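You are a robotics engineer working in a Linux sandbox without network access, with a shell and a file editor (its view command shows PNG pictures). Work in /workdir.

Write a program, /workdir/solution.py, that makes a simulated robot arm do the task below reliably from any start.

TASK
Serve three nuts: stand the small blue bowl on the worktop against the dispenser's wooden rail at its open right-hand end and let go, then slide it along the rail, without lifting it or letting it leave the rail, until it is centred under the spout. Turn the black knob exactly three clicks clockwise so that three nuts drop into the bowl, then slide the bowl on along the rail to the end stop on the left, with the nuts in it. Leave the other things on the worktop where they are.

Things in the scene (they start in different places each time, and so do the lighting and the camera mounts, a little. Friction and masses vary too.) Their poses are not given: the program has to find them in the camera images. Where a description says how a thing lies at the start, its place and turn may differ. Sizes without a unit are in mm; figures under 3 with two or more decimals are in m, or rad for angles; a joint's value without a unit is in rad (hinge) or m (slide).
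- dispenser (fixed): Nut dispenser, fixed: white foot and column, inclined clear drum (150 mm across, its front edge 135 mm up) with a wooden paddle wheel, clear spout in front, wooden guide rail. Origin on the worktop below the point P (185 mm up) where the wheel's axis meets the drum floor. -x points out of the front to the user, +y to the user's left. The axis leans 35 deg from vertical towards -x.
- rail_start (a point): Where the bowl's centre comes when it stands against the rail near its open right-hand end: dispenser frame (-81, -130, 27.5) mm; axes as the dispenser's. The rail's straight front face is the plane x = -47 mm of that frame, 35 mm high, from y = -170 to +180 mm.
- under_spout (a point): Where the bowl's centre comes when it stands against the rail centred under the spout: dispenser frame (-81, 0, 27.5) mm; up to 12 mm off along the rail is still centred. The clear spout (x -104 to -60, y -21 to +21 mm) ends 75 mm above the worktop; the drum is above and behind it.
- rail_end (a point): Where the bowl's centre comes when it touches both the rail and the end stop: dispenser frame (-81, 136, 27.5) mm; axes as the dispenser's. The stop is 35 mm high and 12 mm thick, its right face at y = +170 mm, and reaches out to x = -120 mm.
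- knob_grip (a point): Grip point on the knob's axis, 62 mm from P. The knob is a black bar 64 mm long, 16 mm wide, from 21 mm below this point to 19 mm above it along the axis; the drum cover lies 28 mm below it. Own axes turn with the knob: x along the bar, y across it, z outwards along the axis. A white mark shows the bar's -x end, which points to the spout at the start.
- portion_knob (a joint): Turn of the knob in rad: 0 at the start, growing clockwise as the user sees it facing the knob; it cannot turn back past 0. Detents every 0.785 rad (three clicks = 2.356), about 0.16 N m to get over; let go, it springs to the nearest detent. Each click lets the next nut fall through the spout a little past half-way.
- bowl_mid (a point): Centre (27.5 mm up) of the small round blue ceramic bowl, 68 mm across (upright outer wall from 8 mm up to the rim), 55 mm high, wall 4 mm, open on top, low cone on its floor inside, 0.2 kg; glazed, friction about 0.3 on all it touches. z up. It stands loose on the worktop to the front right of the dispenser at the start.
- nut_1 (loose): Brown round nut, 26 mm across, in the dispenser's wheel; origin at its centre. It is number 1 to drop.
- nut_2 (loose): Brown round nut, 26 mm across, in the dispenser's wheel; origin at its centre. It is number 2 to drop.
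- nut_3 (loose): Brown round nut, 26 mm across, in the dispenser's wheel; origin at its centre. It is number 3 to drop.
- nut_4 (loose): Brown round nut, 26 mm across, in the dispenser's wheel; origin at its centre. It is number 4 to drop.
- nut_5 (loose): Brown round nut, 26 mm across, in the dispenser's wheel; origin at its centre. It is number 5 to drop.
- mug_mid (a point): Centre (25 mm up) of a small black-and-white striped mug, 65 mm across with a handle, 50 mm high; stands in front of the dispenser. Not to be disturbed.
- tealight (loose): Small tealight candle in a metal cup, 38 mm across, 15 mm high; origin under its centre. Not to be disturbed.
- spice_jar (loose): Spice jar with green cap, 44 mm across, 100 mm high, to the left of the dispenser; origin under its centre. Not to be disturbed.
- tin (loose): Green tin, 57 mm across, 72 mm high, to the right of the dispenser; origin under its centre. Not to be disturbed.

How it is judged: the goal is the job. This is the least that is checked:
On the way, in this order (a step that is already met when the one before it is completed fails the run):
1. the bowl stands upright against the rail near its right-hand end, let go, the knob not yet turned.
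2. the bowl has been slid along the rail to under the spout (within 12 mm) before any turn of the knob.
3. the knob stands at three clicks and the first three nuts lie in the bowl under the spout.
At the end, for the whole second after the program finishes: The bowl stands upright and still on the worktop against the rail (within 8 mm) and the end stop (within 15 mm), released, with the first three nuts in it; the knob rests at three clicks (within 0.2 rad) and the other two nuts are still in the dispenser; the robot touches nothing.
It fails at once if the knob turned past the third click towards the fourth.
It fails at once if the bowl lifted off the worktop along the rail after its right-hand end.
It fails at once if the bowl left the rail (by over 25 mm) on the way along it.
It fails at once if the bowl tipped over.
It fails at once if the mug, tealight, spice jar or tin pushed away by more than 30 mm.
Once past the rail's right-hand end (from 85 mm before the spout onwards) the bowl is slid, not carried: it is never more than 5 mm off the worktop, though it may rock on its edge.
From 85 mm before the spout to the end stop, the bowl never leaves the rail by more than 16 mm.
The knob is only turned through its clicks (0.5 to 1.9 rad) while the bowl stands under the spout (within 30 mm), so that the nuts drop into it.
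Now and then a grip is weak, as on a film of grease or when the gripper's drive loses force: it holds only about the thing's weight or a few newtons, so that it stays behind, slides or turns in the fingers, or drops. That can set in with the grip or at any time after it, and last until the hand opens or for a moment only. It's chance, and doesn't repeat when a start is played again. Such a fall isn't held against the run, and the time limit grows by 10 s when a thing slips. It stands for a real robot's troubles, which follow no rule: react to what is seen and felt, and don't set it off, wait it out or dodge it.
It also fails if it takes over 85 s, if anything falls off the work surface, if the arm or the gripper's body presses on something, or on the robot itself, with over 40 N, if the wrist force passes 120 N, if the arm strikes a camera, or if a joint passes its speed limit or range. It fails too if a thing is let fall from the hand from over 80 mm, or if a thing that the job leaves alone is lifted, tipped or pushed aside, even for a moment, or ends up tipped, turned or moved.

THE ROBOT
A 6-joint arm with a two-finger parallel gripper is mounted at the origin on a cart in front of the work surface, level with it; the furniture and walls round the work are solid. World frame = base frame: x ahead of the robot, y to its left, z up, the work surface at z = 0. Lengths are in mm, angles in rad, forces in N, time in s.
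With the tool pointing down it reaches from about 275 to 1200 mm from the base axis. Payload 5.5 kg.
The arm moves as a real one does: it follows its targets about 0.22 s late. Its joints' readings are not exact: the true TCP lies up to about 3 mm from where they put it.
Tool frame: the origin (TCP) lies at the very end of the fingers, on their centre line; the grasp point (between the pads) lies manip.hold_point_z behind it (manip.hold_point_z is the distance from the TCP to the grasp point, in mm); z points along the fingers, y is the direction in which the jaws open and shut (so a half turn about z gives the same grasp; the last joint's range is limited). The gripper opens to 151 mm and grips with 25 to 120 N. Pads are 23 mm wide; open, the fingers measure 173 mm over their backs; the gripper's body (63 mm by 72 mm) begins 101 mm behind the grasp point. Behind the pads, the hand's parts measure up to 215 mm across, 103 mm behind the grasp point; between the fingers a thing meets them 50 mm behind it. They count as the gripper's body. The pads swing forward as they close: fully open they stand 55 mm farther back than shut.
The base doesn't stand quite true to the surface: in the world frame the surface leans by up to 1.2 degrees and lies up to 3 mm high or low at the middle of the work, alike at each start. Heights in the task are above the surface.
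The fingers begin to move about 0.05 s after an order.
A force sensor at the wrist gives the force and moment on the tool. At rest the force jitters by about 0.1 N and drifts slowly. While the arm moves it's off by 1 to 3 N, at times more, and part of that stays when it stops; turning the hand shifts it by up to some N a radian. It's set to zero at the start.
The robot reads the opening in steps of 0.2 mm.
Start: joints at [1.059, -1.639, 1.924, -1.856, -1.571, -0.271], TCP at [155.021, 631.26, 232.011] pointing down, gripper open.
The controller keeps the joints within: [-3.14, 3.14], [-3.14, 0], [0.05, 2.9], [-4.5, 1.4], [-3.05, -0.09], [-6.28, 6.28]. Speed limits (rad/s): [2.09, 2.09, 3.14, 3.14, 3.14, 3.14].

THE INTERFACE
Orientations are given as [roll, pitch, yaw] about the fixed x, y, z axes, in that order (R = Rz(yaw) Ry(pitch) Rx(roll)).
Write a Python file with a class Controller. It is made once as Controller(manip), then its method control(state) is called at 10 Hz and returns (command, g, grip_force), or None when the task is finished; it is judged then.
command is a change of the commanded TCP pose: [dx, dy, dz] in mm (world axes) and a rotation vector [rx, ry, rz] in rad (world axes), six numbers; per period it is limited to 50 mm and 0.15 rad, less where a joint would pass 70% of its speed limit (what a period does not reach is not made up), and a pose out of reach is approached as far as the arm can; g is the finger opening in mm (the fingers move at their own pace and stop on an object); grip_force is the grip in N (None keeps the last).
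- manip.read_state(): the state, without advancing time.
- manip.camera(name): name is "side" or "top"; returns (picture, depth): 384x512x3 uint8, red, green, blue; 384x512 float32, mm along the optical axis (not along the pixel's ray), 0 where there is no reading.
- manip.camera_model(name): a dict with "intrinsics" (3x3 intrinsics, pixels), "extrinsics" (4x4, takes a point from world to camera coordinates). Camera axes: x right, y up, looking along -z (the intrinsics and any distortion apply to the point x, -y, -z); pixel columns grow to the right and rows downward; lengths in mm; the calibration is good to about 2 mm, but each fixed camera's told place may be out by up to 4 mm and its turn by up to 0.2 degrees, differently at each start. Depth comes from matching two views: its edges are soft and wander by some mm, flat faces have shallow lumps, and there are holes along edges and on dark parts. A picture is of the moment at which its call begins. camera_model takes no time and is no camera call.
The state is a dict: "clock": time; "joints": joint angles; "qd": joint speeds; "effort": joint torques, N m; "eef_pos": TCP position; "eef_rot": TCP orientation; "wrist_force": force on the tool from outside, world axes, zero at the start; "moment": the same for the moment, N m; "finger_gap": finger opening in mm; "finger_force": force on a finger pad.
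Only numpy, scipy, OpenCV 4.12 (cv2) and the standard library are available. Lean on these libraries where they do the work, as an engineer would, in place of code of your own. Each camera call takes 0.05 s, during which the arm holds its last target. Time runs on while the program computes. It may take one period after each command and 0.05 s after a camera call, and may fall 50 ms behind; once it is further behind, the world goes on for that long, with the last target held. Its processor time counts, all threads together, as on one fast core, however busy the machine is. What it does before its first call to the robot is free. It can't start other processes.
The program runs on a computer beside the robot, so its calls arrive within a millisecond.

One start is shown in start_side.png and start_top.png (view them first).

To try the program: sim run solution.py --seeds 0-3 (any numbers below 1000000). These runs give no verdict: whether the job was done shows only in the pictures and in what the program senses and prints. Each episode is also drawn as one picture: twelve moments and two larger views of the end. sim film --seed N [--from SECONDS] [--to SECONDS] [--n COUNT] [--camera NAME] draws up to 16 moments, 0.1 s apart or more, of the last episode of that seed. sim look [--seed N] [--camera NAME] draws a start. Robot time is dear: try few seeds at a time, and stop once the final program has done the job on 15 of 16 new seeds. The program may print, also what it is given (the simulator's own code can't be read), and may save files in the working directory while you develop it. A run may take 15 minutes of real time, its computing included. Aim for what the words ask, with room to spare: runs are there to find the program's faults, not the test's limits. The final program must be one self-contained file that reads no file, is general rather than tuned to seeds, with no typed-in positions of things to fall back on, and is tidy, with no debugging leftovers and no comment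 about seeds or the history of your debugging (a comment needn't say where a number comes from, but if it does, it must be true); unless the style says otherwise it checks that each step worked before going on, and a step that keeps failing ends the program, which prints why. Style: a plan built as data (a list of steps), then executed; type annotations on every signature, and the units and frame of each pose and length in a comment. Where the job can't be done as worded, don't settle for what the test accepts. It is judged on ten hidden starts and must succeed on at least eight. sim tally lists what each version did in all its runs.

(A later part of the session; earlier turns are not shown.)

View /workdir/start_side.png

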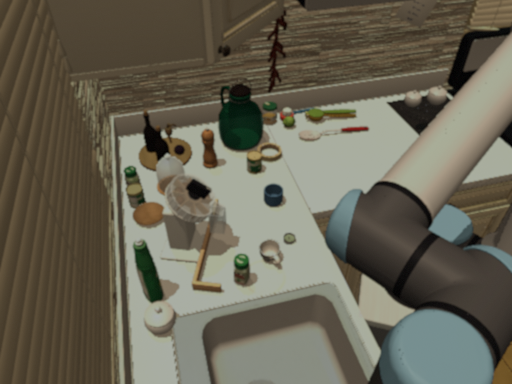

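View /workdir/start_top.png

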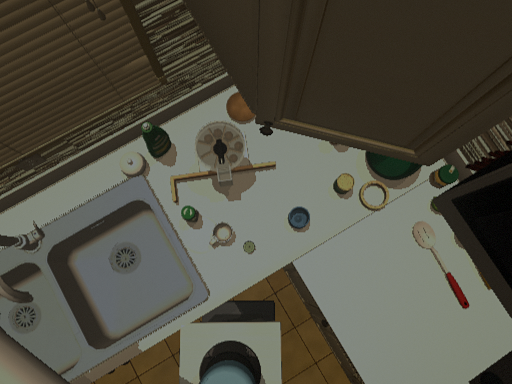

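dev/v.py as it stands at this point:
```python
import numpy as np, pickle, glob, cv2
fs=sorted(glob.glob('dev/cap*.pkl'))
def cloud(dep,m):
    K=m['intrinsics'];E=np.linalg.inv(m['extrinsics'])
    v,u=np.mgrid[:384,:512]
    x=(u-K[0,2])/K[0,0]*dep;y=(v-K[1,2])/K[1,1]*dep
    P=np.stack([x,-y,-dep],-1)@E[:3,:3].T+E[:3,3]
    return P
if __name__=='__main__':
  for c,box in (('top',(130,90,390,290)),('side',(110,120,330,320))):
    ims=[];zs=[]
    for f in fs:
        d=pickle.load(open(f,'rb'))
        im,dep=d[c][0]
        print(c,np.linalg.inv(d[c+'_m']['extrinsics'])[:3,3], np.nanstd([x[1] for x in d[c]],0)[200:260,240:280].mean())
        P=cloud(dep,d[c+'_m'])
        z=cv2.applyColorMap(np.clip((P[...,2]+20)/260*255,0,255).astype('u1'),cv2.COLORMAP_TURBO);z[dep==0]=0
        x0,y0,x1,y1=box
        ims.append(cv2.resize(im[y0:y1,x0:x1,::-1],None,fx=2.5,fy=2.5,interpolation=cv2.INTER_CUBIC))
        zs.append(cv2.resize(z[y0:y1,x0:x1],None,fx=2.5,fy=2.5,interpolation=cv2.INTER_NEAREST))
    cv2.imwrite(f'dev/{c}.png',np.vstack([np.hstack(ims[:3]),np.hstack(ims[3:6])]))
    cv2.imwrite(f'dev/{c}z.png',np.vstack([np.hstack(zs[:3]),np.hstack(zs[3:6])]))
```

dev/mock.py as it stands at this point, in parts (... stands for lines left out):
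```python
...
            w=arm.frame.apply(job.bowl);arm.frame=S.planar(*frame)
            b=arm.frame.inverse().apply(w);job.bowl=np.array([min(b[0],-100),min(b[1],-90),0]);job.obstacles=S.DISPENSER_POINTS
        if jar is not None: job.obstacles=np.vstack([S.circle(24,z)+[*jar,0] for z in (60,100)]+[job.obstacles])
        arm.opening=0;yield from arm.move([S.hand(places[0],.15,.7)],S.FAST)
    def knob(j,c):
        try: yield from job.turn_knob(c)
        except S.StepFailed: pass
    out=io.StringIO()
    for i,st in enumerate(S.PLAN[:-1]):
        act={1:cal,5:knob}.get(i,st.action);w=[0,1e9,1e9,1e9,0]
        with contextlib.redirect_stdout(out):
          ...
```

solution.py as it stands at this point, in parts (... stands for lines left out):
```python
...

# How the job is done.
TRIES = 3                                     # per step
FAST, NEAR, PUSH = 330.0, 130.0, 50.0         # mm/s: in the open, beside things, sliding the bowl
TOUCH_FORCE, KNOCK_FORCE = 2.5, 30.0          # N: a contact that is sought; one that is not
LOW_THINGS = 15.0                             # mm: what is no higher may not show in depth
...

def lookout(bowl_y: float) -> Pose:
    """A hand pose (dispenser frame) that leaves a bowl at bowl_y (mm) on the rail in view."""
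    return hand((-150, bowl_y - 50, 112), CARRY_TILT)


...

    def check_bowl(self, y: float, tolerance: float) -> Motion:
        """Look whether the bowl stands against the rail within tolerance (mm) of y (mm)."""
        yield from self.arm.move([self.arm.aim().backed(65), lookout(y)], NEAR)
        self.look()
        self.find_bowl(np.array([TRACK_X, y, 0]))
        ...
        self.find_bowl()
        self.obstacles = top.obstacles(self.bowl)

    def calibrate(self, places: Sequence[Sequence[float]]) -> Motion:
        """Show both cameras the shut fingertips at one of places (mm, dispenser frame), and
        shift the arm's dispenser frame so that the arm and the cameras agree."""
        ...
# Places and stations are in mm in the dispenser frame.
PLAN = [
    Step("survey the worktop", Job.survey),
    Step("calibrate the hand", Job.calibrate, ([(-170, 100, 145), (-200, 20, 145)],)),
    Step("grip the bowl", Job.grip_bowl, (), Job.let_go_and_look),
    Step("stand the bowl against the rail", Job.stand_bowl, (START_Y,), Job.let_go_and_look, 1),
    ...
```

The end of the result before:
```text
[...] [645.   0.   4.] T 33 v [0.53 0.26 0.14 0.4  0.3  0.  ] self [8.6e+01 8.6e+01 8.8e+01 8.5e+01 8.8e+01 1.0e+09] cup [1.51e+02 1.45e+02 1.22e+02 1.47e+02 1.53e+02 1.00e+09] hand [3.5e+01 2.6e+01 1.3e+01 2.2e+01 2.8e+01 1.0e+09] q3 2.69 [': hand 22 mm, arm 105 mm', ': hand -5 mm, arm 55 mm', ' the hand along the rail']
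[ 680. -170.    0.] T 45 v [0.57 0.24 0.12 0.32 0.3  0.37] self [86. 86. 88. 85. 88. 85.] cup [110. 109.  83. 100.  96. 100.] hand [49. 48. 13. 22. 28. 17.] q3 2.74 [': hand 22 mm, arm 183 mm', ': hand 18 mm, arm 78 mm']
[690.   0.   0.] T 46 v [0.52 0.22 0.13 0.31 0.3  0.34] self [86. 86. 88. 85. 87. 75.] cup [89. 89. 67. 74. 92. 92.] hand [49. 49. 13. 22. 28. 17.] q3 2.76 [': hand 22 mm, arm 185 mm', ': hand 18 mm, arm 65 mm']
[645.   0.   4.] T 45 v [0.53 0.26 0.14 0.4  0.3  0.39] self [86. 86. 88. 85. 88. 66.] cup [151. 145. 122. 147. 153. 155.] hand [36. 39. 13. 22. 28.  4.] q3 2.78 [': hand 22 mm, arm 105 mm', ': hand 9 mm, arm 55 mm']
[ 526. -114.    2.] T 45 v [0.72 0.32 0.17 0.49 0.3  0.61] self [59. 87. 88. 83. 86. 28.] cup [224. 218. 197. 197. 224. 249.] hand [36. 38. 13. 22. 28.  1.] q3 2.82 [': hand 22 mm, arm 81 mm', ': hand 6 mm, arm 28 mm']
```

```bash
cd /workdir; python3 - <<'E'
s=open('solution.py').read()
s=s.replace("bowl_y - 50, 112)","bowl_y - 50, 122)").replace("330.0, 130.0","290.0, 130.0")
s=s.replace("self.arm.move([self.arm.aim().backed(65), lookout(y)], NEAR)","self.arm.move([self.arm.aim().backed(90), lookout(y)], NEAR)")
open('solution.py','w').write(s)
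E
cat > dev/logged.py <<'E'
import sys,pickle,time,os
sys.path.insert(0,'/workdir')
import numpy as np, solution as S
class Spy:
    def __init__(s,m,log): s.m=m;s.log=log;s.hold_point_z=m.hold_point_z;s.read_state=m.read_state;s.camera_model=m.camera_model
    def camera(s,n):
        st=s.m.read_state();r=s.m.camera(n);s.log['pics'].append((n,st,r));return r
class Controller:
    def __init__(s,m):
        s.log=dict(pics=[],tr=[],models={n:m.camera_model(n) for n in('top','side')});s.c=S.Controller(Spy(m,s.log))
    def control(s,st):
        o=s.c.control(st);a=s.c.arm
        s.log['tr'].append([st['clock'],*a.pose().pos,*a.aim().pos,*a.force(),st['finger_gap'],st['finger_force'],st['moment']@a.world_pose().rot.apply([0,0,1]),*st['joints']])
        if o is None:
            k=int(abs(s.log['models']['top']['extrinsics'][0][3])*100);print('log',k);pickle.dump(s.log,open(f'/workdir/dev/log_{k}.pkl','wb'))
        return o
E
sim run dev/logged.py --seeds 0
```

```text
seed 0: stopped at 0.94 s: the arm or the gripper's body pressed on something with over 40 N (gripper body on kitchen_tap_c11) (0.94 s, 0.23 s of it while the program computed)
  peaks (forces smoothed over 0.04 s; joint_speed as a share of its limit): {'wrist_N': 43.12, 'joint_speed': 0.26}
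  printed:
    0.0 s: survey the worktop
      dispenser at [ 526. -114.    2.] mm in the world frame
      bowl at x -134.0, y -137.5 mm (contrast 0.45)
    0.1 s: calibrate the hand
seed 0 drawn, picture: /workdir/pics/film_22_0.png
1 run
```

```bash
cd /workdir; cat > dev/v6.py <<'E'
from v import *
np.set_printoptions(precision=0,suppress=True,linewidth=200)
d=pickle.load(open(fs[12],'rb'))
H=np.full((500,500),-100.)
for f in fs[:8]:
  d=pickle.load(open(f,'rb'))
  for c in ('top','side'):
    P=cloud(d[c][0][1],d[c+'_m'])[d[c][0][1]>0];P=P[P[:,2]<450]
    i=((800-P[:,0])/2).astype(int);j=((900-P[:,1])/2).astype(int)
    k=(i>=0)&(i<500)&(j>=0)&(j<500)
    np.maximum.at(H,(i[k],j[k]),P[k,2])
z=cv2.applyColorMap(np.clip((H+100)/550*255,0,255).astype('u1'),cv2.COLORMAP_TURBO)
for t in range(0,500,50): cv2.line(z,(t,0),(t,700),(90,90,90));cv2.line(z,(0,t),(700,t),(90,90,90));cv2.putText(z,str(800-2*t),(0,t),0,.4,(255,255,255));cv2.putText(z,str(900-2*t),(t,10),0,.4,(255,255,255))
cv2.imwrite('dev/H.png',cv2.resize(z,None,fx=2,fy=2))
for f in fs:
  d=pickle.load(open(f,'rb'));P=cloud(d['top'][0][1],d['top_m'])[d['top'][0][1]>0];P=P[(P[:,2]<450)&(P[:,2]>120)&(P[:,1]>400)&(P[:,0]>200)&(P[:,0]<450)]
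  print(len(P),np.percentile(P,[1,99],axis=0).ravel() if len(P) else 0)
E
python3 dev/v6.py
```

View /workdir/dev/H.png

View /workdir/pics/film_22_0.png

```text
592 [231. 532. 124. 414. 658. 335.]
397 [233. 538. 122. 418. 655. 315.]
405 [228. 535. 122. 418. 663. 311.]
450 [229. 528. 122. 413. 656. 311.]
583 [237. 536. 122. 420. 661. 337.]
426 [230. 542. 122. 414. 655. 308.]
408 [228. 534. 122. 419. 663. 312.]
608 [231. 534. 123. 416. 657. 330.]
455 [231. 534. 121. 414. 665. 321.]
573 [238. 540. 122. 417. 674. 330.]
566 [232. 536. 124. 412. 657. 326.]
351 [230. 542. 122. 414. 653. 307.]
612 [230. 534. 124. 423. 667. 329.]
565 [239. 539. 124. 418. 657. 331.]
644 [232. 530. 122. 418. 656. 343.]
390 [234. 536. 123. 411. 648. 307.]
474 [234. 531. 123. 416. 666. 321.]
582 [237. 541. 122. 424. 666. 326.]
622 [229. 535. 122. 419. 661. 338.]
217 [230. 531. 122. 414. 642. 294.]
```

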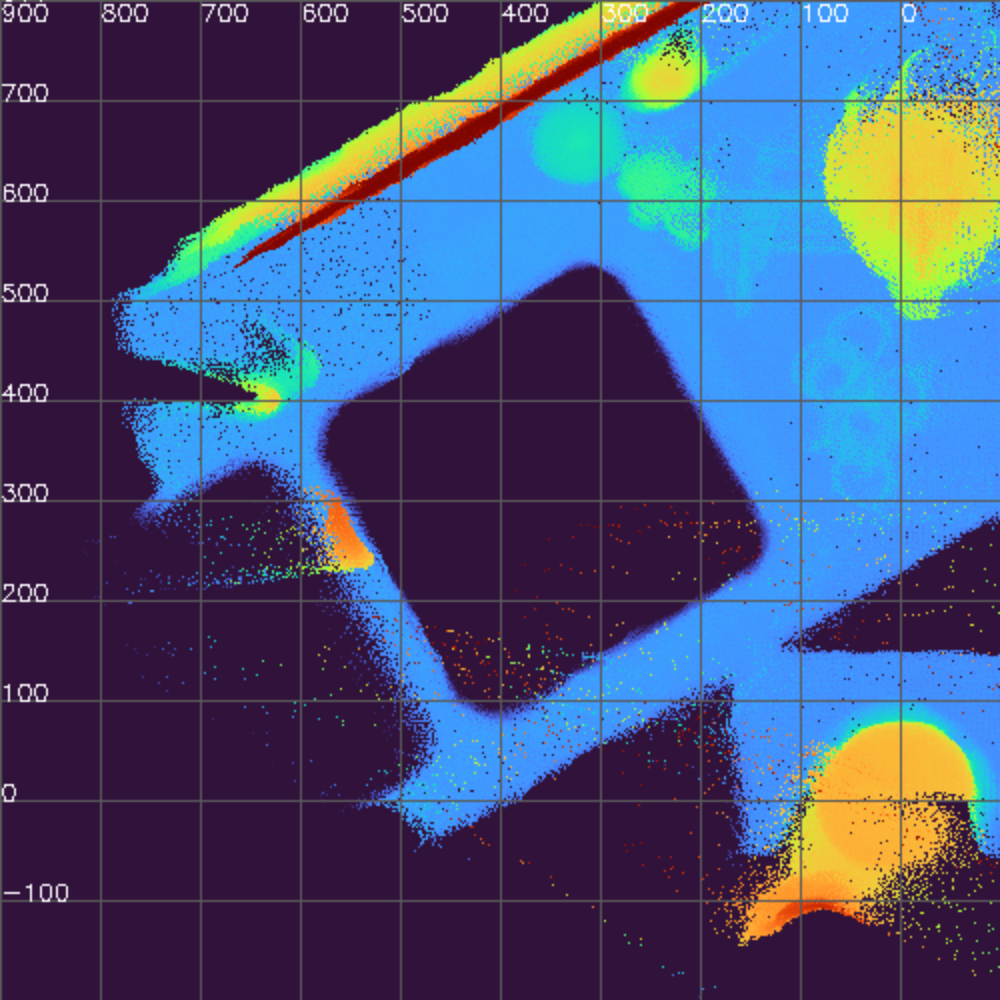

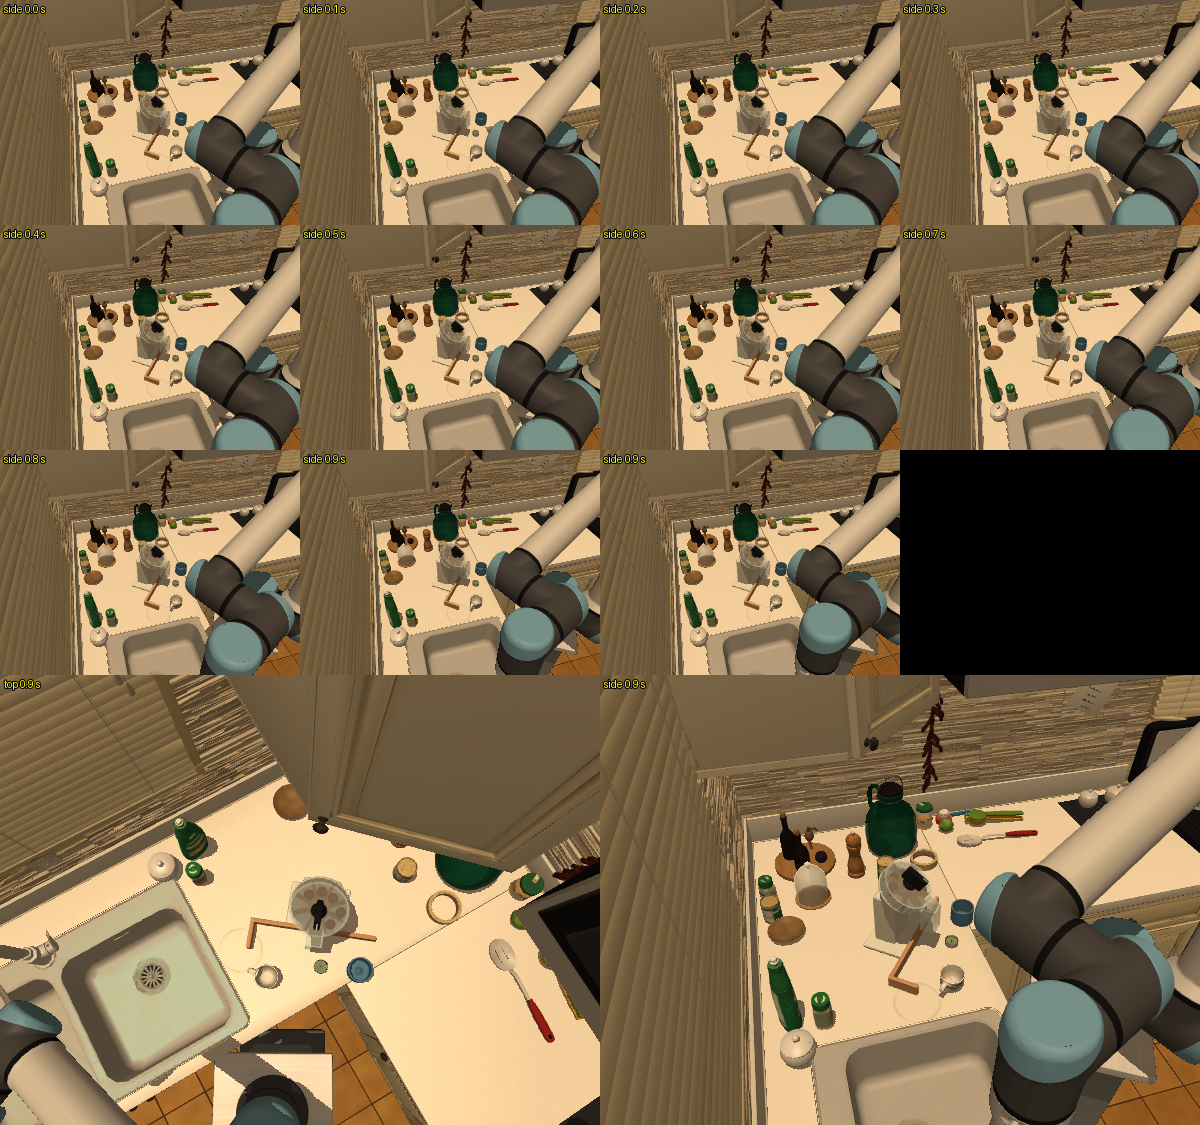

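```bash
cd /workdir; python3 - <<'E'
s=open('solution.py').read()
s=s.replace('''    def calibrate(self''','''    def come_over(self, height: float) -> Motion:
        """Rise to height (mm), over the tap beside the start, and come half-way to the rail."""
        start = self.arm.aim()
        raised = start.shifted((0, 0, max(height - start.pos[2], 0)))
        half_way = (raised.pos + [-170, 100, raised.pos[2]]) / 2   # mm, dispenser frame
        yield from self.arm.follow([raised, hand(half_way, 0.1, 0.1)], FAST)

    def calibrate(self''')
s=s.replace('''    Step("calibrate the hand"''','''    Step("come over to the dispenser", Job.come_over, (400.0,)),
    Step("calibrate the hand"''')
open('solution.py','w').write(s)
s=open('dev/mock.py').read()
s=s.replace("S.PLAN[:-1]","S.PLAN[:1]+S.PLAN[2:-1]").replace("        arm.opening=0;yield","        yield from job.come_over(400.)\n        arm.opening=0;yield")
open('dev/mock.py','w').write(s)
E
OMP_NUM_THREADS=1 OPENBLAS_NUM_THREADS=1 python3 dev/mock.py | cut -c1-175 | tail -14; sim run dev/logged.py --seeds 0
```

```text
[610. -90.  -4.] T 48 v [0.62 0.25 0.15 0.41 0.3  0.37] self [86. 86. 88. 85. 87. 43.] cup [163. 163. 130. 151. 161. 175.] hand [49. 47. 13. 22. 28. 11.] q3 2.82 [': hand 22 m
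[604. -64.   5.] T 47 v [0.61 0.3  0.19 0.44 0.3  0.4 ] self [86. 86. 88. 85. 87. 39.] cup [171. 170. 136. 167. 165. 180.] hand [49. 20. 13. 22. 28. 10.] q3 2.82 [': hand 22 m
[657. -21.  -5.] T 48 v [0.53 0.24 0.14 0.35 0.3  0.31] self [86. 86. 88. 85. 87. 76.] cup [115. 119.  83.  97. 127. 130.] hand [49. 48. 13. 22. 28. 13.] q3 2.76 [': hand 22 m
[585. -45.   7.] T 48 v [0.63 0.26 0.14 0.4  0.3  0.45] self [87. 87. 88. 85. 86. 49.] cup [165. 148. 135. 158. 177. 192.] hand [49. 46. 13. 22. 28.  9.] q3 2.80 [': hand 22 m
[642. -23.   6.] T 48 v [0.52 0.24 0.15 0.44 0.3  0.4 ] self [86. 86. 88. 85. 88. 69.] cup [153. 154. 119. 151. 148. 156.] hand [49. 47. 13. 22. 28. 13.] q3 2.77 [': hand 22 m
[545. -60.   0.] T 48 v [0.73 0.25 0.24 0.61 0.3  0.57] self [86. 86. 88. 53. 87. 26.] cup [238. 218. 201. 235. 214. 235.] hand [49. 17. 13. 21. 28.  7.] q3 2.83 [': hand 21 m
[ 510. -130.    0.] T 48 v [0.87 0.27 0.23 0.53 0.3  0.56] self [66. 85. 88. 73. 86. 30.] cup [220. 220. 192. 192. 236. 262.] hand [49. 11.  9. 22. 28.  5.] q3 2.81 [': hand 2
[ 520. -170.    0.] T 48 v [0.85 0.26 0.23 0.29 0.3  0.32] self [88. 88. 88. 86. 86. 49.] cup [133. 124.  81.  81. 185. 159.] hand [49. 11.  9. 22. 28. 13.] q3 2.79 [': hand 2
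[ 680. -170.    0.] T 48 v [0.55 0.27 0.1  0.25 0.3  0.25] self [87. 87. 88. 85. 86. 85.] cup [58. 65. 37. 44. 73. 73.] hand [49. 47. 13. 22. 28. 17.] q3 2.71 [': hand 22 mm, 
[645.   0.   4.] T 36 v [0.54 0.26 0.14 0.43 0.3  0.  ] self [8.6e+01 8.6e+01 8.8e+01 8.5e+01 8.8e+01 1.0e+09] cup [1.45e+02 1.45e+02 1.14e+02 1.42e+02 1.53e+02 1.00e+09] hand
[ 680. -170.    0.] T 48 v [0.54 0.23 0.12 0.34 0.3  0.3 ] self [86. 86. 88. 85. 88. 85.] cup [103. 109.  67.  95.  96. 100.] hand [49. 48. 13. 22. 28. 17.] q3 2.74 [': hand 2
[690.   0.   0.] T 49 v [0.48 0.2  0.13 0.33 0.3  0.28] self [86. 86. 88. 85. 87. 75.] cup [81. 89. 57. 67. 90. 90.] hand [49. 48. 13. 22. 28. 17.] q3 2.76 [': hand 22 mm, arm
[645.   0.   4.] T 48 v [0.54 0.26 0.14 0.43 0.3  0.41] self [86. 86. 88. 85. 88. 66.] cup [145. 145. 114. 142. 153. 154.] hand [38. 39. 13. 22. 28.  4.] q3 2.78 [': hand 22 m
[ 526. -114.    2.] T 48 v [0.82 0.31 0.17 0.53 0.3  0.68] self [79. 87. 88. 76. 86. 23.] cup [224. 218. 192. 192. 224. 249.] hand [38. 38. 13. 22. 28.  1.] q3 2.82 [': hand 2
seed 0: ran (55.3 s, 0.35 s of it while the program computed)
  peaks (forces smoothed over 0.04 s; joint_speed as a share of its limit): {'wrist_N': 39.37, 'joint_speed': 0.7}
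  printed:
    0.0 s: survey the worktop
      dispenser at [ 526. -114.    2.] mm in the world frame
      bowl at x -134.0, y -137.5 mm (contrast 0.45)
    0.1 s: come over to the dispenser
    3.4 s: calibrate the hand
      fingertips seen [-2.8  1.8  7.6] mm off (contrast 0.34)
    6.8 s: grip the bowl
    10.2 s: stand the bowl against the rail
      rail felt
      bowl at x -80.8, y -128.3 mm (contrast 0.42)
    17.7 s: slide the bowl under the spout
      room along the push: hand 21 mm, arm 82 mm
      bowl at x -82.0, y 0.2 mm (contrast 0.34)
    26.5 s: turn the knob
      knob at click 3 (contrasts [0.06 0.06 0.07 0.26])
    38.5 s: slide the bowl to the end stop
      room along the push: hand 6 mm, arm 32 mm
      failed: the hand ran into something
      bowl at x -79.4, y 115.6 mm (contrast 0.41)
    46.4 s: slide the bowl to the end stop
      room along the push: hand 10 mm, arm 52 mm
      end stop felt
      bowl at x -80.3, y 135.7 mm (contrast 0.38)
    53.8 s: count the nuts
      nuts cover 75% of the ring
    54.0 s: done
    log 7111
seed 0 drawn, picture: /workdir/pics/film_23_0.png
1 run
```

View /workdir/pics/film_23_0.png

```bash
cd /workdir; cat > dev/tr.py <<'E'
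import sys,pickle,numpy as np
np.set_printoptions(precision=1,suppress=True,linewidth=200,threshold=100000)
t=np.array(pickle.load(open(f'dev/log_{sys.argv[1]}.pkl','rb'))['tr'])
a=list(map(float,sys.argv[2:]))
for i in range(0,len(a),2):
  for r in t[(t[:,0]>=a[i])&(t[:,0]<=a[i+1])]: print('%.1f'%r[0],r[1:4],r[4:7]-r[1:4],'F',r[7:10],'gap %.1f ff %.0f M %.2f'%tuple(r[10:13]))
  print()
E
python3 dev/tr.py 7111 9.6 10.6 12.6 15.6 30.2 36.4 42.5 45 49.5 51.6
```

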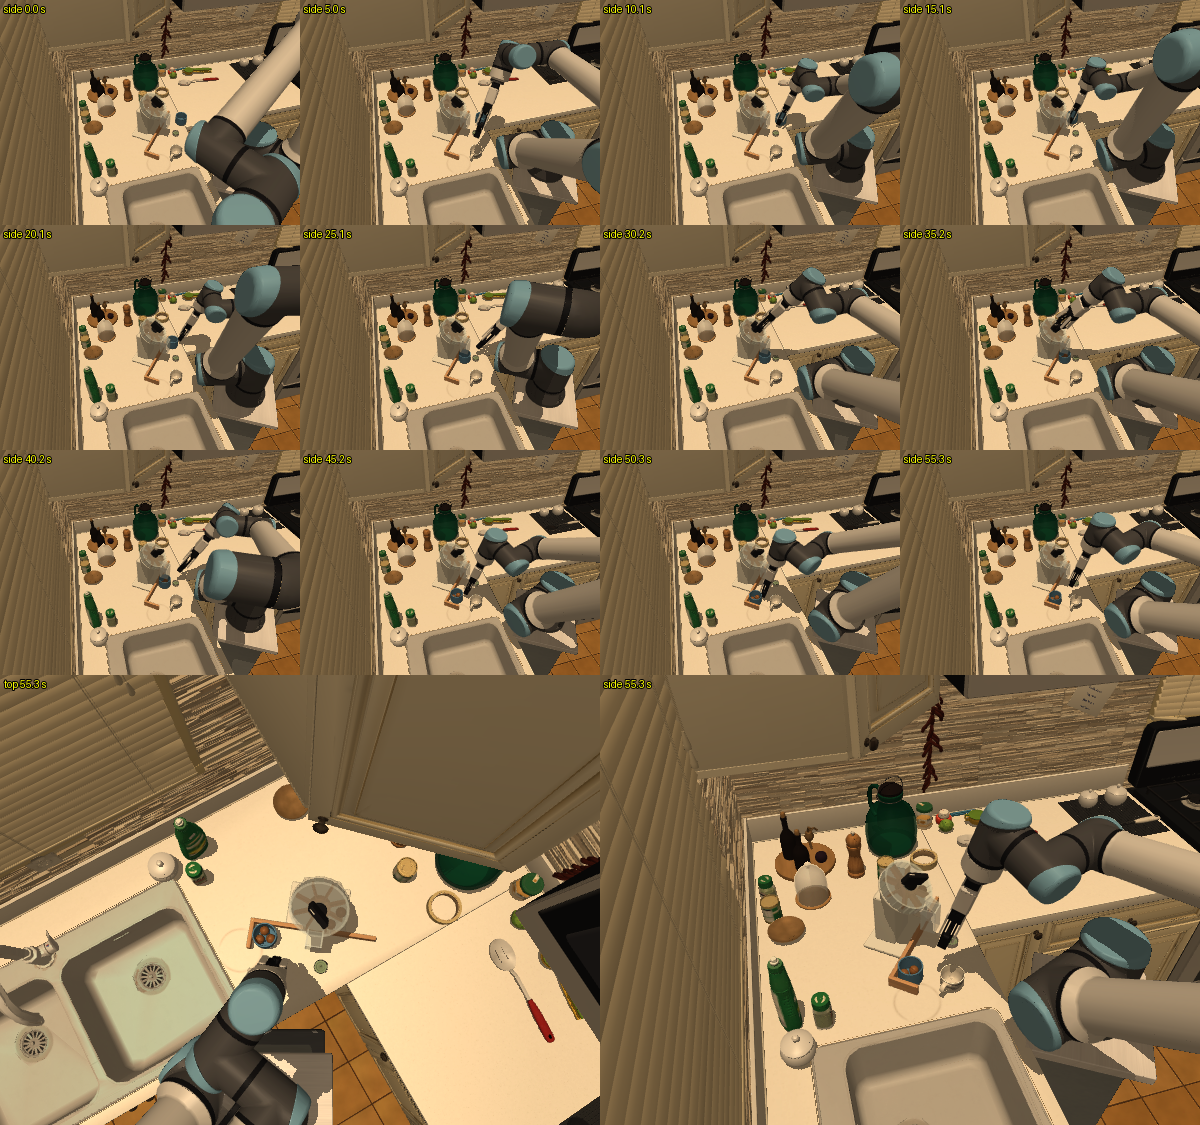

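```text
9.6 [-129.4 -137.6   23.7] [ 2.   0.1 -7.4] F [ 1.4 -0.9  0.3] gap 87.9 ff 0 M 0.00
9.7 [-128.4 -137.4   19.6] [ 1.  -0.  -3.3] F [ 0.8 -0.6 -0.3] gap 87.9 ff 0 M 0.00
9.8 [-127.8 -137.4   17.7] [ 0.4 -0.  -1.4] F [ 0.6 -0.5  0.1] gap 87.9 ff 0 M 0.01
9.9 [-127.6 -137.4   16.9] [ 0.2 -0.  -0.6] F [ 0.4 -0.5  0.1] gap 87.9 ff 0 M -0.01
10.0 [-127.5 -137.4   16.5] [ 0.1 -0.  -0.2] F [ 0.7 -0.7  0.1] gap 81.6 ff 0 M 0.01
10.1 [-127.3 -137.6   16.5] [-0.1  0.1 -0.2] F [ 0.2 -0.1  8.7] gap 67.8 ff 31 M 0.02
10.2 [-127.2 -137.7   16.6] [-0.2  0.2  3.7] F [-1.4  0.9  7. ] gap 67.8 ff 32 M 0.02
10.3 [-127.2 -137.7   16.7] [-0.2  0.2 11.5] F [ 1.4 -1.4  0.5] gap 67.8 ff 33 M 0.02
10.4 [-127.6 -137.3   17.8] [ 0.2 -0.2 18.5] F [ 0.3 -0.3 -2.4] gap 67.8 ff 33 M -0.00
10.5 [-127.6 -137.2   21.9] [ 0.2 -0.2 18.4] F [ 0.7 -0.7 -1.9] gap 67.8 ff 33 M 0.01
10.6 [-127.5 -137.3   28. ] [ 0.1 -0.1 12.3] F [ 0.9 -0.8 -1.7] gap 67.8 ff 33 M -0.00

12.6 [ -80.5 -129.9   31.4] [  0.1  -0.1 -11.7] F [ 0.7 -0.1 -1.5] gap 67.8 ff 33 M -0.00
12.7 [ -80.5 -129.9   27.4] [ 0.1 -0.1 -9.1] F [ 0.5 -1.  -1.8] gap 67.8 ff 33 M -0.00
12.8 [ -80.5 -129.9   23.7] [ 0.1 -0.1 -5.4] F [ 0.5 -0.4 -2. ] gap 67.8 ff 33 M -0.00
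12.9 [ -80.6 -129.8   20.9] [ 0.2 -0.2 -2.6] F [ 0.5 -0.6 -2.1] gap 67.8 ff 33 M 0.00
13.0 [ -80.6 -129.8   19.3] [ 0.2 -0.2 -1.1] F [ 0.7 -0.8 -1.9] gap 67.8 ff 33 M -0.01
13.1 [ -80.6 -129.8   18.7] [ 0.2 -0.2 -1. ] F [ 0.7 -0.4 -2. ] gap 67.8 ff 33 M 0.00
13.2 [ -80.5 -129.8   18.3] [ 0.2 -0.2 -1.2] F [ 0.6 -0.5 -1.6] gap 67.8 ff 33 M 0.02
13.3 [ -80.5 -129.9   18. ] [ 0.1 -0.1 -1.5] F [ 0.7 -0.7 -1.9] gap 67.8 ff 33 M 0.01
13.4 [ -80.5 -129.8   17.5] [ 0.2 -0.2 -1.6] F [ 0.5 -0.6 -1.7] gap 67.8 ff 33 M 0.00
13.5 [ -80.5 -129.9   17. ] [ 0.1 -0.1 -1.7] F [ 0.4 -0.5 -1.7] gap 67.8 ff 33 M -0.01
13.6 [ -80.5 -129.8   16.4] [ 0.2 -0.2 -1.7] F [ 0.3 -0.5 -0.8] gap 67.8 ff 33 M 0.00
13.7 [ -80.1 -130.2   16.2] [-0.3  0.2  0. ] F [-2.   1.5 10.7] gap 67.8 ff 34 M 0.05
13.8 [ -79.8 -130.5   16.2] [-0.6  0.5  0.2] F [-3.1  2.5 16.4] gap 67.8 ff 34 M 0.06
13.9 [ -79.8 -130.5   16.3] [-0.6  0.5  0.1] F [ 2.4 -0.8  5.2] gap 67.8 ff 33 M 0.06
14.0 [ -80.  -130.4   16.3] [0.4 0.4 0. ] F [ 1.4 -1.1  2.2] gap 67.8 ff 33 M 0.01
14.1 [ -80.2 -130.2   16.4] [1.2 0.2 0. ] F [ 0.8 -1.1  1. ] gap 67.8 ff 33 M 0.01
14.2 [ -80.1 -130.1   16.3] [1.8 0.1 0. ] F [-0.4 -0.7  1.4] gap 67.8 ff 33 M 0.01
14.3 [ -79.6 -130.1   16.4] [2.  0.1 0. ] F [-0.3 -0.5  1.1] gap 67.8 ff 33 M 0.01
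14.4 [ -79.  -130.    16.3] [2.2 0.  0. ] F [-0.1 -0.8  0.8] gap 67.8 ff 33 M -0.00
14.5 [ -78.4 -130.    16.3] [2.2 0.  0. ] F [-0.2 -0.5  0.9] gap 67.8 ff 33 M -0.00
14.6 [ -77.7 -130.    16.3] [ 2.2 -0.   0. ] F [-0.2 -0.5  0.6] gap 67.8 ff 33 M 0.01
14.7 [ -77.  -130.    16.3] [2.2 0.  0. ] F [-0.1 -0.6  0.3] gap 67.8 ff 33 M -0.00
14.8 [ -76.3 -130.    16.3] [ 2.3 -0.   0. ] F [-0.1 -0.6  0.4] gap 67.8 ff 33 M 0.00
14.9 [ -75.6 -130.    16.3] [ 2.3 -0.   0. ] F [-0.1 -0.8  0.1] gap 67.8 ff 33 M 0.01
15.0 [ -74.9 -130.    16.3] [ 2.3 -0.   0.1] F [-0.2 -0.7  0.1] gap 67.8 ff 33 M 0.00
15.1 [ -74.5 -130.    16.2] [0.  0.  0.1] F [-17.2   4.2  18.1] gap 67.8 ff 35 M -0.11
15.2 [ -74.3 -130.1   16.2] [-0.4  0.1  0.2] F [-26.    6.3  25.8] gap 67.8 ff 35 M -0.24
15.3 [ -74.4 -130.1   16.2] [-0.4  0.1  0.2] F [-16.7   3.1  16.2] gap 67.8 ff 35 M -0.20
15.4 [ -74.5 -130.    16.2] [-0.3  0.   0.1] F [-7.1  0.3  6. ] gap 67.8 ff 34 M -0.05
15.5 [ -74.7 -130.    16.3] [-0.1  0.   0.1] F [-1.9 -1.   0.9] gap 67.8 ff 33 M 0.01
15.6 [ -74.7 -129.9   16.3] [-0.1 -0.1  0.1] F [ 0.5 -0.8  0.4] gap 74.1 ff 0 M 0.00

30.3 [-29.9  -0.3 227.7] [ 0.1  0.3 -0.1] F [ 0.7 -8.8 -0.7] gap 18.2 ff 4 M 0.06
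30.4 [-30.   -1.2 227.9] [ 0.1  1.1 -0.4] F [ -0.3 -17.9  -0.8] gap 15.6 ff 16 M 0.11
30.5 [-30.   -1.3 228. ] [ 0.1  1.1 -0.4] F [ -5.7 -15.9   2.3] gap 15.2 ff 29 M 0.05
30.6 [-30.   -1.3 228. ] [ 0.1  1.  -0.4] F [ -5.8 -15.9   2.5] gap 15.2 ff 29 M 0.06
30.7 [-30.   -1.4 228. ] [ 0.1  1.  -0.4] F [ -5.6 -15.3   2.5] gap 15.2 ff 29 M 0.07
30.8 [-30.   -1.4 228. ] [ 0.1  0.9 -0.4] F [ -4.9 -14.6   2.4] gap 15.2 ff 29 M 0.06
30.9 [-30.   -1.4 228. ] [ 0.   0.9 -0.4] F [ -4.3 -14.1   2.2] gap 15.2 ff 29 M 0.04
31.0 [-30.   -1.4 228. ] [ 0.   0.8 -0.4] F [ -4.  -13.3   2.3] gap 15.2 ff 29 M 0.02
31.1 [-30.   -1.4 228. ] [ 0.   0.8 -0.3] F [ -4.  -11.9   2.4] gap 15.2 ff 30 M -0.02
31.2 [-30.   -1.3 228. ] [-0.   0.7 -0.3] F [-4.4 -9.4  2.9] gap 15.2 ff 30 M -0.07
31.3 [-30.   -1.2 228. ] [-0.   0.5 -0.3] F [-5.2 -6.2  3.4] gap 15.2 ff 30 M -0.14
31.4 [-30.   -1.1 228. ] [-0.1  0.4 -0.3] F [-6.  -3.7  4.6] gap 15.2 ff 30 M -0.20
31.5 [-30.   -0.9 228.1] [-0.2  0.2 -0.3] F [-5.9 -0.1  6.2] gap 15.2 ff 31 M -0.22
31.6 [-29.9  -0.7 228.1] [-0.2 -0.  -0.3] F [-4.9  2.9  6.4] gap 15.2 ff 31 M -0.17
31.7 [-29.9  -0.5 228.2] [-0.3 -0.2 -0.4] F [-2.3  6.1  6.2] gap 15.2 ff 31 M -0.07
31.8 [-29.8  -0.2 228.2] [-0.4 -0.4 -0.4] F [0.6 8.4 5.8] gap 15.2 ff 30 M 0.02
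31.9 [-29.7  -0.1 228.3] [-0.4 -0.5 -0.4] F [ 3.2 10.   5.2] gap 15.2 ff 30 M 0.05
32.0 [-29.7   0.1 228.4] [-0.5 -0.6 -0.5] F [ 5.7 10.3  4.3] gap 15.2 ff 30 M 0.02
32.1 [-29.6   0.2 228.4] [-0.5 -0.7 -0.5] F [ 7.9 11.6  4.1] gap 15.0 ff 30 M -0.01
32.2 [-29.5   0.3 228.5] [-0.5 -0.7 -0.6] F [ 8.8 11.7  4.1] gap 15.0 ff 30 M -0.04
32.3 [-29.5   0.4 228.5] [-0.5 -0.7 -0.6] F [ 9.4 11.4  3.2] gap 15.0 ff 30 M -0.07
32.4 [-29.5   0.4 228.5] [-0.5 -0.7 -0.6] F [ 9.3 11.2  3.5] gap 15.0 ff 30 M -0.09
32.5 [-29.5   0.4 228.5] [-0.5 -0.7 -0.6] F [ 9.2 11.5  4. ] gap 15.0 ff 30 M -0.12
32.6 [-29.4   0.5 228.6] [-0.5 -0.7 -0.6] F [ 9.6 11.6  3.9] gap 15.0 ff 30 M -0.17
32.7 [-29.3   0.6 228.6] [-0.5 -0.7 -0.6] F [10.7 12.1  3.8] gap 15.0 ff 30 M -0.22
32.8 [-29.2   0.7 228.7] [-0.6 -0.8 -0.7] F [13.  13.   3.9] gap 15.0 ff 30 M -0.30
32.9 [-29.1   0.9 228.8] [-0.6 -0.8 -0.8] F [16.1 13.1  2.5] gap 15.0 ff 30 M -0.32
33.0 [-28.9   1.  229. ] [-0.7 -0.9 -0.9] F [19.5 14.1  2.4] gap 15.0 ff 30 M -0.26
33.1 [-28.7   1.1 229.1] [-0.8 -1.  -1.1] F [23.6 14.5  1.7] gap 15.0 ff 30 M -0.17
33.2 [-28.5   1.2 229.2] [-0.8 -1.  -1.2] F [27.6 14.4  1.5] gap 15.0 ff 30 M -0.09
33.3 [-28.3   1.3 229.4] [-0.9 -1.  -1.3] F [30.2 14.5  1.1] gap 15.0 ff 30 M -0.05
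33.4 [-28.2   1.3 229.5] [-0.9 -0.9 -1.5] F [27.4 13.8  2.6] gap 15.0 ff 31 M -0.04
33.5 [-28.    1.3 229.7] [-0.9 -0.8 -1.7] F [23.7 13.9  4.7] gap 15.0 ff 31 M -0.08
33.6 [-27.9   1.3 229.8] [-0.9 -0.8 -1.7] F [21.5 13.5  6. ] gap 15.0 ff 32 M -0.08
33.7 [-27.8   1.3 229.8] [-0.9 -0.7 -1.7] F [18.2 13.4  7.7] gap 15.0 ff 32 M -0.10
33.8 [-27.7   1.3 229.9] [-0.9 -0.6 -1.7] F [15.4 13.2  8.6] gap 15.0 ff 33 M -0.11
33.9 [-27.7   1.3 229.9] [-1.  -0.6 -1.7] F [14.  12.6  9.5] gap 15.0 ff 33 M -0.13
34.0 [-27.6   1.3 230. ] [-1.  -0.6 -1.7] F [14.3 11.8  9. ] gap 15.0 ff 33 M -0.19
34.1 [-27.5   1.4 230.1] [-1.  -0.5 -1.7] F [17. 11.  8.] gap 15.0 ff 32 M -0.25
34.2 [-27.3   1.4 230.2] [-1.  -0.5 -1.8] F [20.8  8.6  5.9] gap 15.0 ff 32 M -0.32
34.3 [-27.2   1.4 230.3] [-1.  -0.4 -1.9] F [26.2  7.   4.1] gap 15.0 ff 31 M -0.34
34.4 [-27.    1.3 230.4] [-1.1 -0.4 -2. ] F [31.2  4.8  2.8] gap 15.0 ff 30 M -0.30
34.5 [-26.8   1.3 230.6] [-1.1 -0.3 -2.2] F [35.8  3.   1. ] gap 15.0 ff 31 M -0.20
34.6 [-26.6   1.2 230.7] [-1.1 -0.2 -2.3] F [38.   0.4  0.1] gap 15.0 ff 31 M -0.11
34.7 [-26.4   1.1 230.8] [-1.1 -0.1 -2.5] F [39.  -0.6  0.3] gap 15.0 ff 31 M -0.07
34.8 [-26.3   1.  231. ] [-1.1  0.  -2.6] F [33.9 -1.   3.3] gap 15.0 ff 31 M -0.04
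34.9 [-26.1   0.8 231.1] [-1.1  0.2 -2.6] F [23.7 -1.   8.3] gap 15.0 ff 33 M -0.06
35.0 [-26.    0.7 231.1] [-1.1  0.3 -2.7] F [20.  -1.4  9.2] gap 15.0 ff 33 M -0.05
35.1 [-26.    0.6 231.2] [-1.1  0.3 -2.6] F [15.4 -0.5 11.3] gap 15.0 ff 34 M -0.08
35.2 [-25.9   0.6 231.2] [-1.1  0.4 -2.6] F [10.9  0.1 13.1] gap 15.0 ff 35 M -0.07
35.3 [-25.8   0.6 231.2] [-1.2  0.4 -2.6] F [ 7.4  0.7 14.4] gap 15.0 ff 35 M -0.06
35.4 [-26.4   0.7 230. ] [-0.6  0.3 -1.4] F [-0.5 -0.9 -1.1] gap 21.3 ff 0 M 0.01
35.5 [-27.    0.9 228.6] [ 0.  0. -0.] F [-0.7 -1.1 -0.3] gap 37.2 ff 0 M 0.00
35.6 [-27.    1.  228.6] [ 0. -0.  0.] F [-0.4 -1.2 -0.2] gap 42.0 ff 0 M 0.00
35.7 [-27.    1.  228.6] [-2.1 -0.   3.1] F [-0.4 -1.2 -0.2] gap 42.0 ff 0 M -0.02
35.8 [-27.1   0.9 228.6] [-6.3  0.   9.2] F [-0.1 -1.1 -0.7] gap 42.0 ff 0 M -0.02
35.9 [-28.    1.  229.8] [-11.9  -0.   17.2] F [-0.3 -1.2 -0.8] gap 42.0 ff 0 M -0.00
36.0 [-30.4   1.  233.1] [-16.   -0.   23.1] F [ 0.2 -1.3 -0.7] gap 42.0 ff 0 M -0.01
36.1 [-34.4   0.8 239. ] [-16.2   0.1  23.4] F [-0.1 -0.8 -0.3] gap 42.0 ff 0 M -0.02
36.2 [-39.6   0.6 246.7] [-13.2   0.3  18.8] F [-0.9 -1.4 -0.4] gap 42.0 ff 0 M -0.00
36.3 [-44.7   0.5 254.1] [-8.1  0.4 11.3] F [-0.8 -1.1  0.2] gap 42.0 ff 0 M 0.00
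36.4 [-48.6   0.6 259.8] [-4.2  0.4  5.7] F [-0.8 -1.3  0.2] gap 42.0 ff 0 M 0.00

42.5 [-106.4  -31.5   31.3] [ 0.  15.5 -0.1] F [-2.1 -1.9 -0. ] gap -0.0 ff 1 M -0.02
42.6 [-106.4  -26.7   31.3] [ 0.  15.6 -0.1] F [-1.4 -2.2  0. ] gap -0.0 ff 1 M -0.01
42.8 [-106.4  -21.8   31.3] [-0.  15.6 -0.1] F [-1.9 -1.8 -0.1] gap -0.0 ff 1 M -0.03
42.9 [-106.4  -16.9   31.4] [-0.  15.6 -0.1] F [-1.7 -1.6  0.1] gap -0.0 ff 1 M -0.01
43.0 [-106.4  -12.    31.4] [-0.  15.6 -0.1] F [-2.  -1.6  0.1] gap -0.0 ff 1 M -0.01
43.0 [-106.4   -7.1   31.4] [-0.1 15.6 -0.1] F [-1.8 -1.6  0.5] gap -0.0 ff 1 M -0.01
43.1 [-106.4   -2.2   31.4] [-0.2 15.7 -0.3] F [-1.8 -1.9  0.3] gap -0.0 ff 1 M -0.01
43.2 [-106.4    2.7   31.4] [-0.3 15.7 -0.5] F [-2.2 -2.4  0.7] gap -0.0 ff 1 M -0.01
43.4 [-106.4    7.6   31.3] [-0.5 15.7 -0.7] F [-2.3 -1.9  0.8] gap -0.0 ff 1 M -0.00
43.5 [-106.5   12.5   31.2] [-0.8 15.6 -1. ] F [-2.  -2.2  0.3] gap -0.0 ff 1 M -0.02
43.5 [-106.7   17.4   30.9] [-0.9 15.6 -1.1] F [-2.3 -2.2  0.1] gap -0.0 ff 1 M -0.01
43.6 [-107.1   22.4   30.4] [-0.9 15.5 -1.1] F [-1.9 -2.4  0.6] gap -0.0 ff 1 M -0.01
43.8 [-107.5   27.3   29.8] [-0.8 15.5 -0.9] F [-2.5 -2.3  1.1] gap -0.0 ff 1 M -0.00
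43.9 [-107.9   32.3   29.2] [-0.7 15.4 -0.9] F [-2.5 -2.3  1. ] gap -0.0 ff 1 M 0.00
44.0 [-108.3   37.2   28.6] [-0.7 15.3 -0.9] F [-2.7 -2.4  1.1] gap -0.0 ff 1 M -0.01
44.0 [-109.    42.1   27.7] [-0.4 15.3 -0.7] F [-2.6 -3.2  1. ] gap -0.0 ff 1 M -0.01
44.1 [-110.    47.    26.6] [ 0.2 15.2 -0.4] F [-2.7 -2.2  1.4] gap -0.0 ff 1 M 0.01
44.2 [-111.    51.9   25.6] [ 0.9 15.1 -0.1] F [-3.  -2.6  1.3] gap -0.0 ff 2 M -0.01
44.4 [-112.1   56.7   24.8] [ 1.7 15.2  0.1] F [-6.9 -3.8  2. ] gap -0.0 ff 3 M 0.00
44.5 [-112.9   61.3   24.2] [ 2.4 15.5  0.1] F [-15.   -6.9   6.9] gap -0.0 ff 8 M 0.01
44.5 [-113.    65.9   24.2] [ 2.4 15.8 -0.3] F [-18.   -9.3  10.3] gap 0.0 ff 10 M -0.01
44.6 [-113.    70.5   24.1] [ 2.2 16.1 -0.5] F [-23.6 -12.2  13.7] gap 0.0 ff 13 M -0.00
44.8 [-112.8   75.2   23.8] [-0.8 -0.4  0.4] F [-28.1 -13.1  14.4] gap 0.0 ff 15 M -0.01
44.9 [-112.7   79.3   23.5] [-3.9 -7.4  0.7] F [-26.8 -10.8  14.7] gap 0.0 ff 15 M -0.02
45.0 [-113.1   79.1   23.6] [-6.4 -8.5  6.8] F [-8.5 -2.5  2. ] gap -0.0 ff 4 M -0.04

49.5 [-111.    81.5   24. ] [ 0.2 10.  -0.7] F [-4.6 -2.9  1.9] gap -0.0 ff 2 M -0.01
49.6 [-110.8   85.5   23.8] [ 0.   6.  -0.6] F [-1.2 -0.8  0.4] gap -0.0 ff 0 M 0.00
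49.8 [-110.7   88.4   23.6] [-0.1  3.1 -0.4] F [-1. -2.  1.] gap -0.0 ff 1 M 0.00
49.9 [-110.7   90.    23.5] [-0.1  1.5 -0.2] F [-1.2 -1.5  0.3] gap -0.0 ff 1 M 0.00
50.0 [-110.7   90.8   23.4] [-0.   1.  -0.1] F [-1.4 -1.6  0.5] gap -0.0 ff 1 M 0.01
50.0 [-110.7   91.1   23.3] [-0.1  1.  -0.1] F [-1.1 -1.5  0.5] gap -0.0 ff 1 M 0.01
50.1 [-110.8   91.4   23.3] [-0.   1.1 -0. ] F [-1.4 -1.7  0.6] gap -0.0 ff 1 M 0.00
50.2 [-110.8   91.7   23.3] [-0.   1.2 -0. ] F [-1.3 -1.8  0.7] gap -0.0 ff 1 M 0.01
50.4 [-110.8   92.1   23.3] [ 0.   1.2 -0. ] F [-1.4 -1.7  0.7] gap -0.0 ff 1 M 0.00
50.5 [-110.8   92.4   23.3] [-0.   1.2 -0. ] F [-1.3 -1.7  0.4] gap -0.0 ff 1 M 0.01
50.5 [-110.8   92.7   23.3] [ 0.   1.2 -0. ] F [-1.6 -1.7  0.3] gap -0.0 ff 1 M 0.00
50.6 [-110.8   93.1   23.3] [ 0.   1.2 -0. ] F [-1.5 -1.6  0.4] gap -0.0 ff 1 M 0.00
50.8 [-110.8   93.4   23.3] [0.  1.2 0. ] F [-1.4 -1.7  0.5] gap -0.0 ff 1 M 0.00
50.9 [-110.8   93.8   23.3] [ 0.   1.2 -0. ] F [-1.6 -1.7  0.5] gap -0.0 ff 1 M 0.01
51.0 [-110.8   94.1   23.3] [ 0.   1.2 -0. ] F [-1.5 -1.8  0.3] gap -0.0 ff 1 M 0.00
51.0 [-110.8   94.5   23.3] [0.  1.2 0. ] F [-1.5 -1.7  0.5] gap -0.0 ff 1 M 0.01
51.1 [-110.8   94.8   23.3] [ 0.   1.2 -0. ] F [-1.7 -2.6  0.4] gap -0.0 ff 1 M -0.00
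51.2 [-110.8   95.1   23.3] [ 0.   1.3 -0. ] F [-1.9 -3.8  0.4] gap -0.0 ff 2 M 0.03
51.4 [-110.8   95.3   23.3] [ 0.  0. -0.] F [-2.4 -5.4  0.2] gap -0.0 ff 3 M 0.05
51.5 [-110.8   95.5   23.3] [ 0.1 -0.2 -0. ] F [-2.8 -6.7  0.2] gap -0.0 ff 3 M 0.06
51.5 [-110.8   95.3   23.3] [-0.3 -1.2 -0. ] F [-2.5 -5.4  0.3] gap -0.0 ff 3 M 0.05
```

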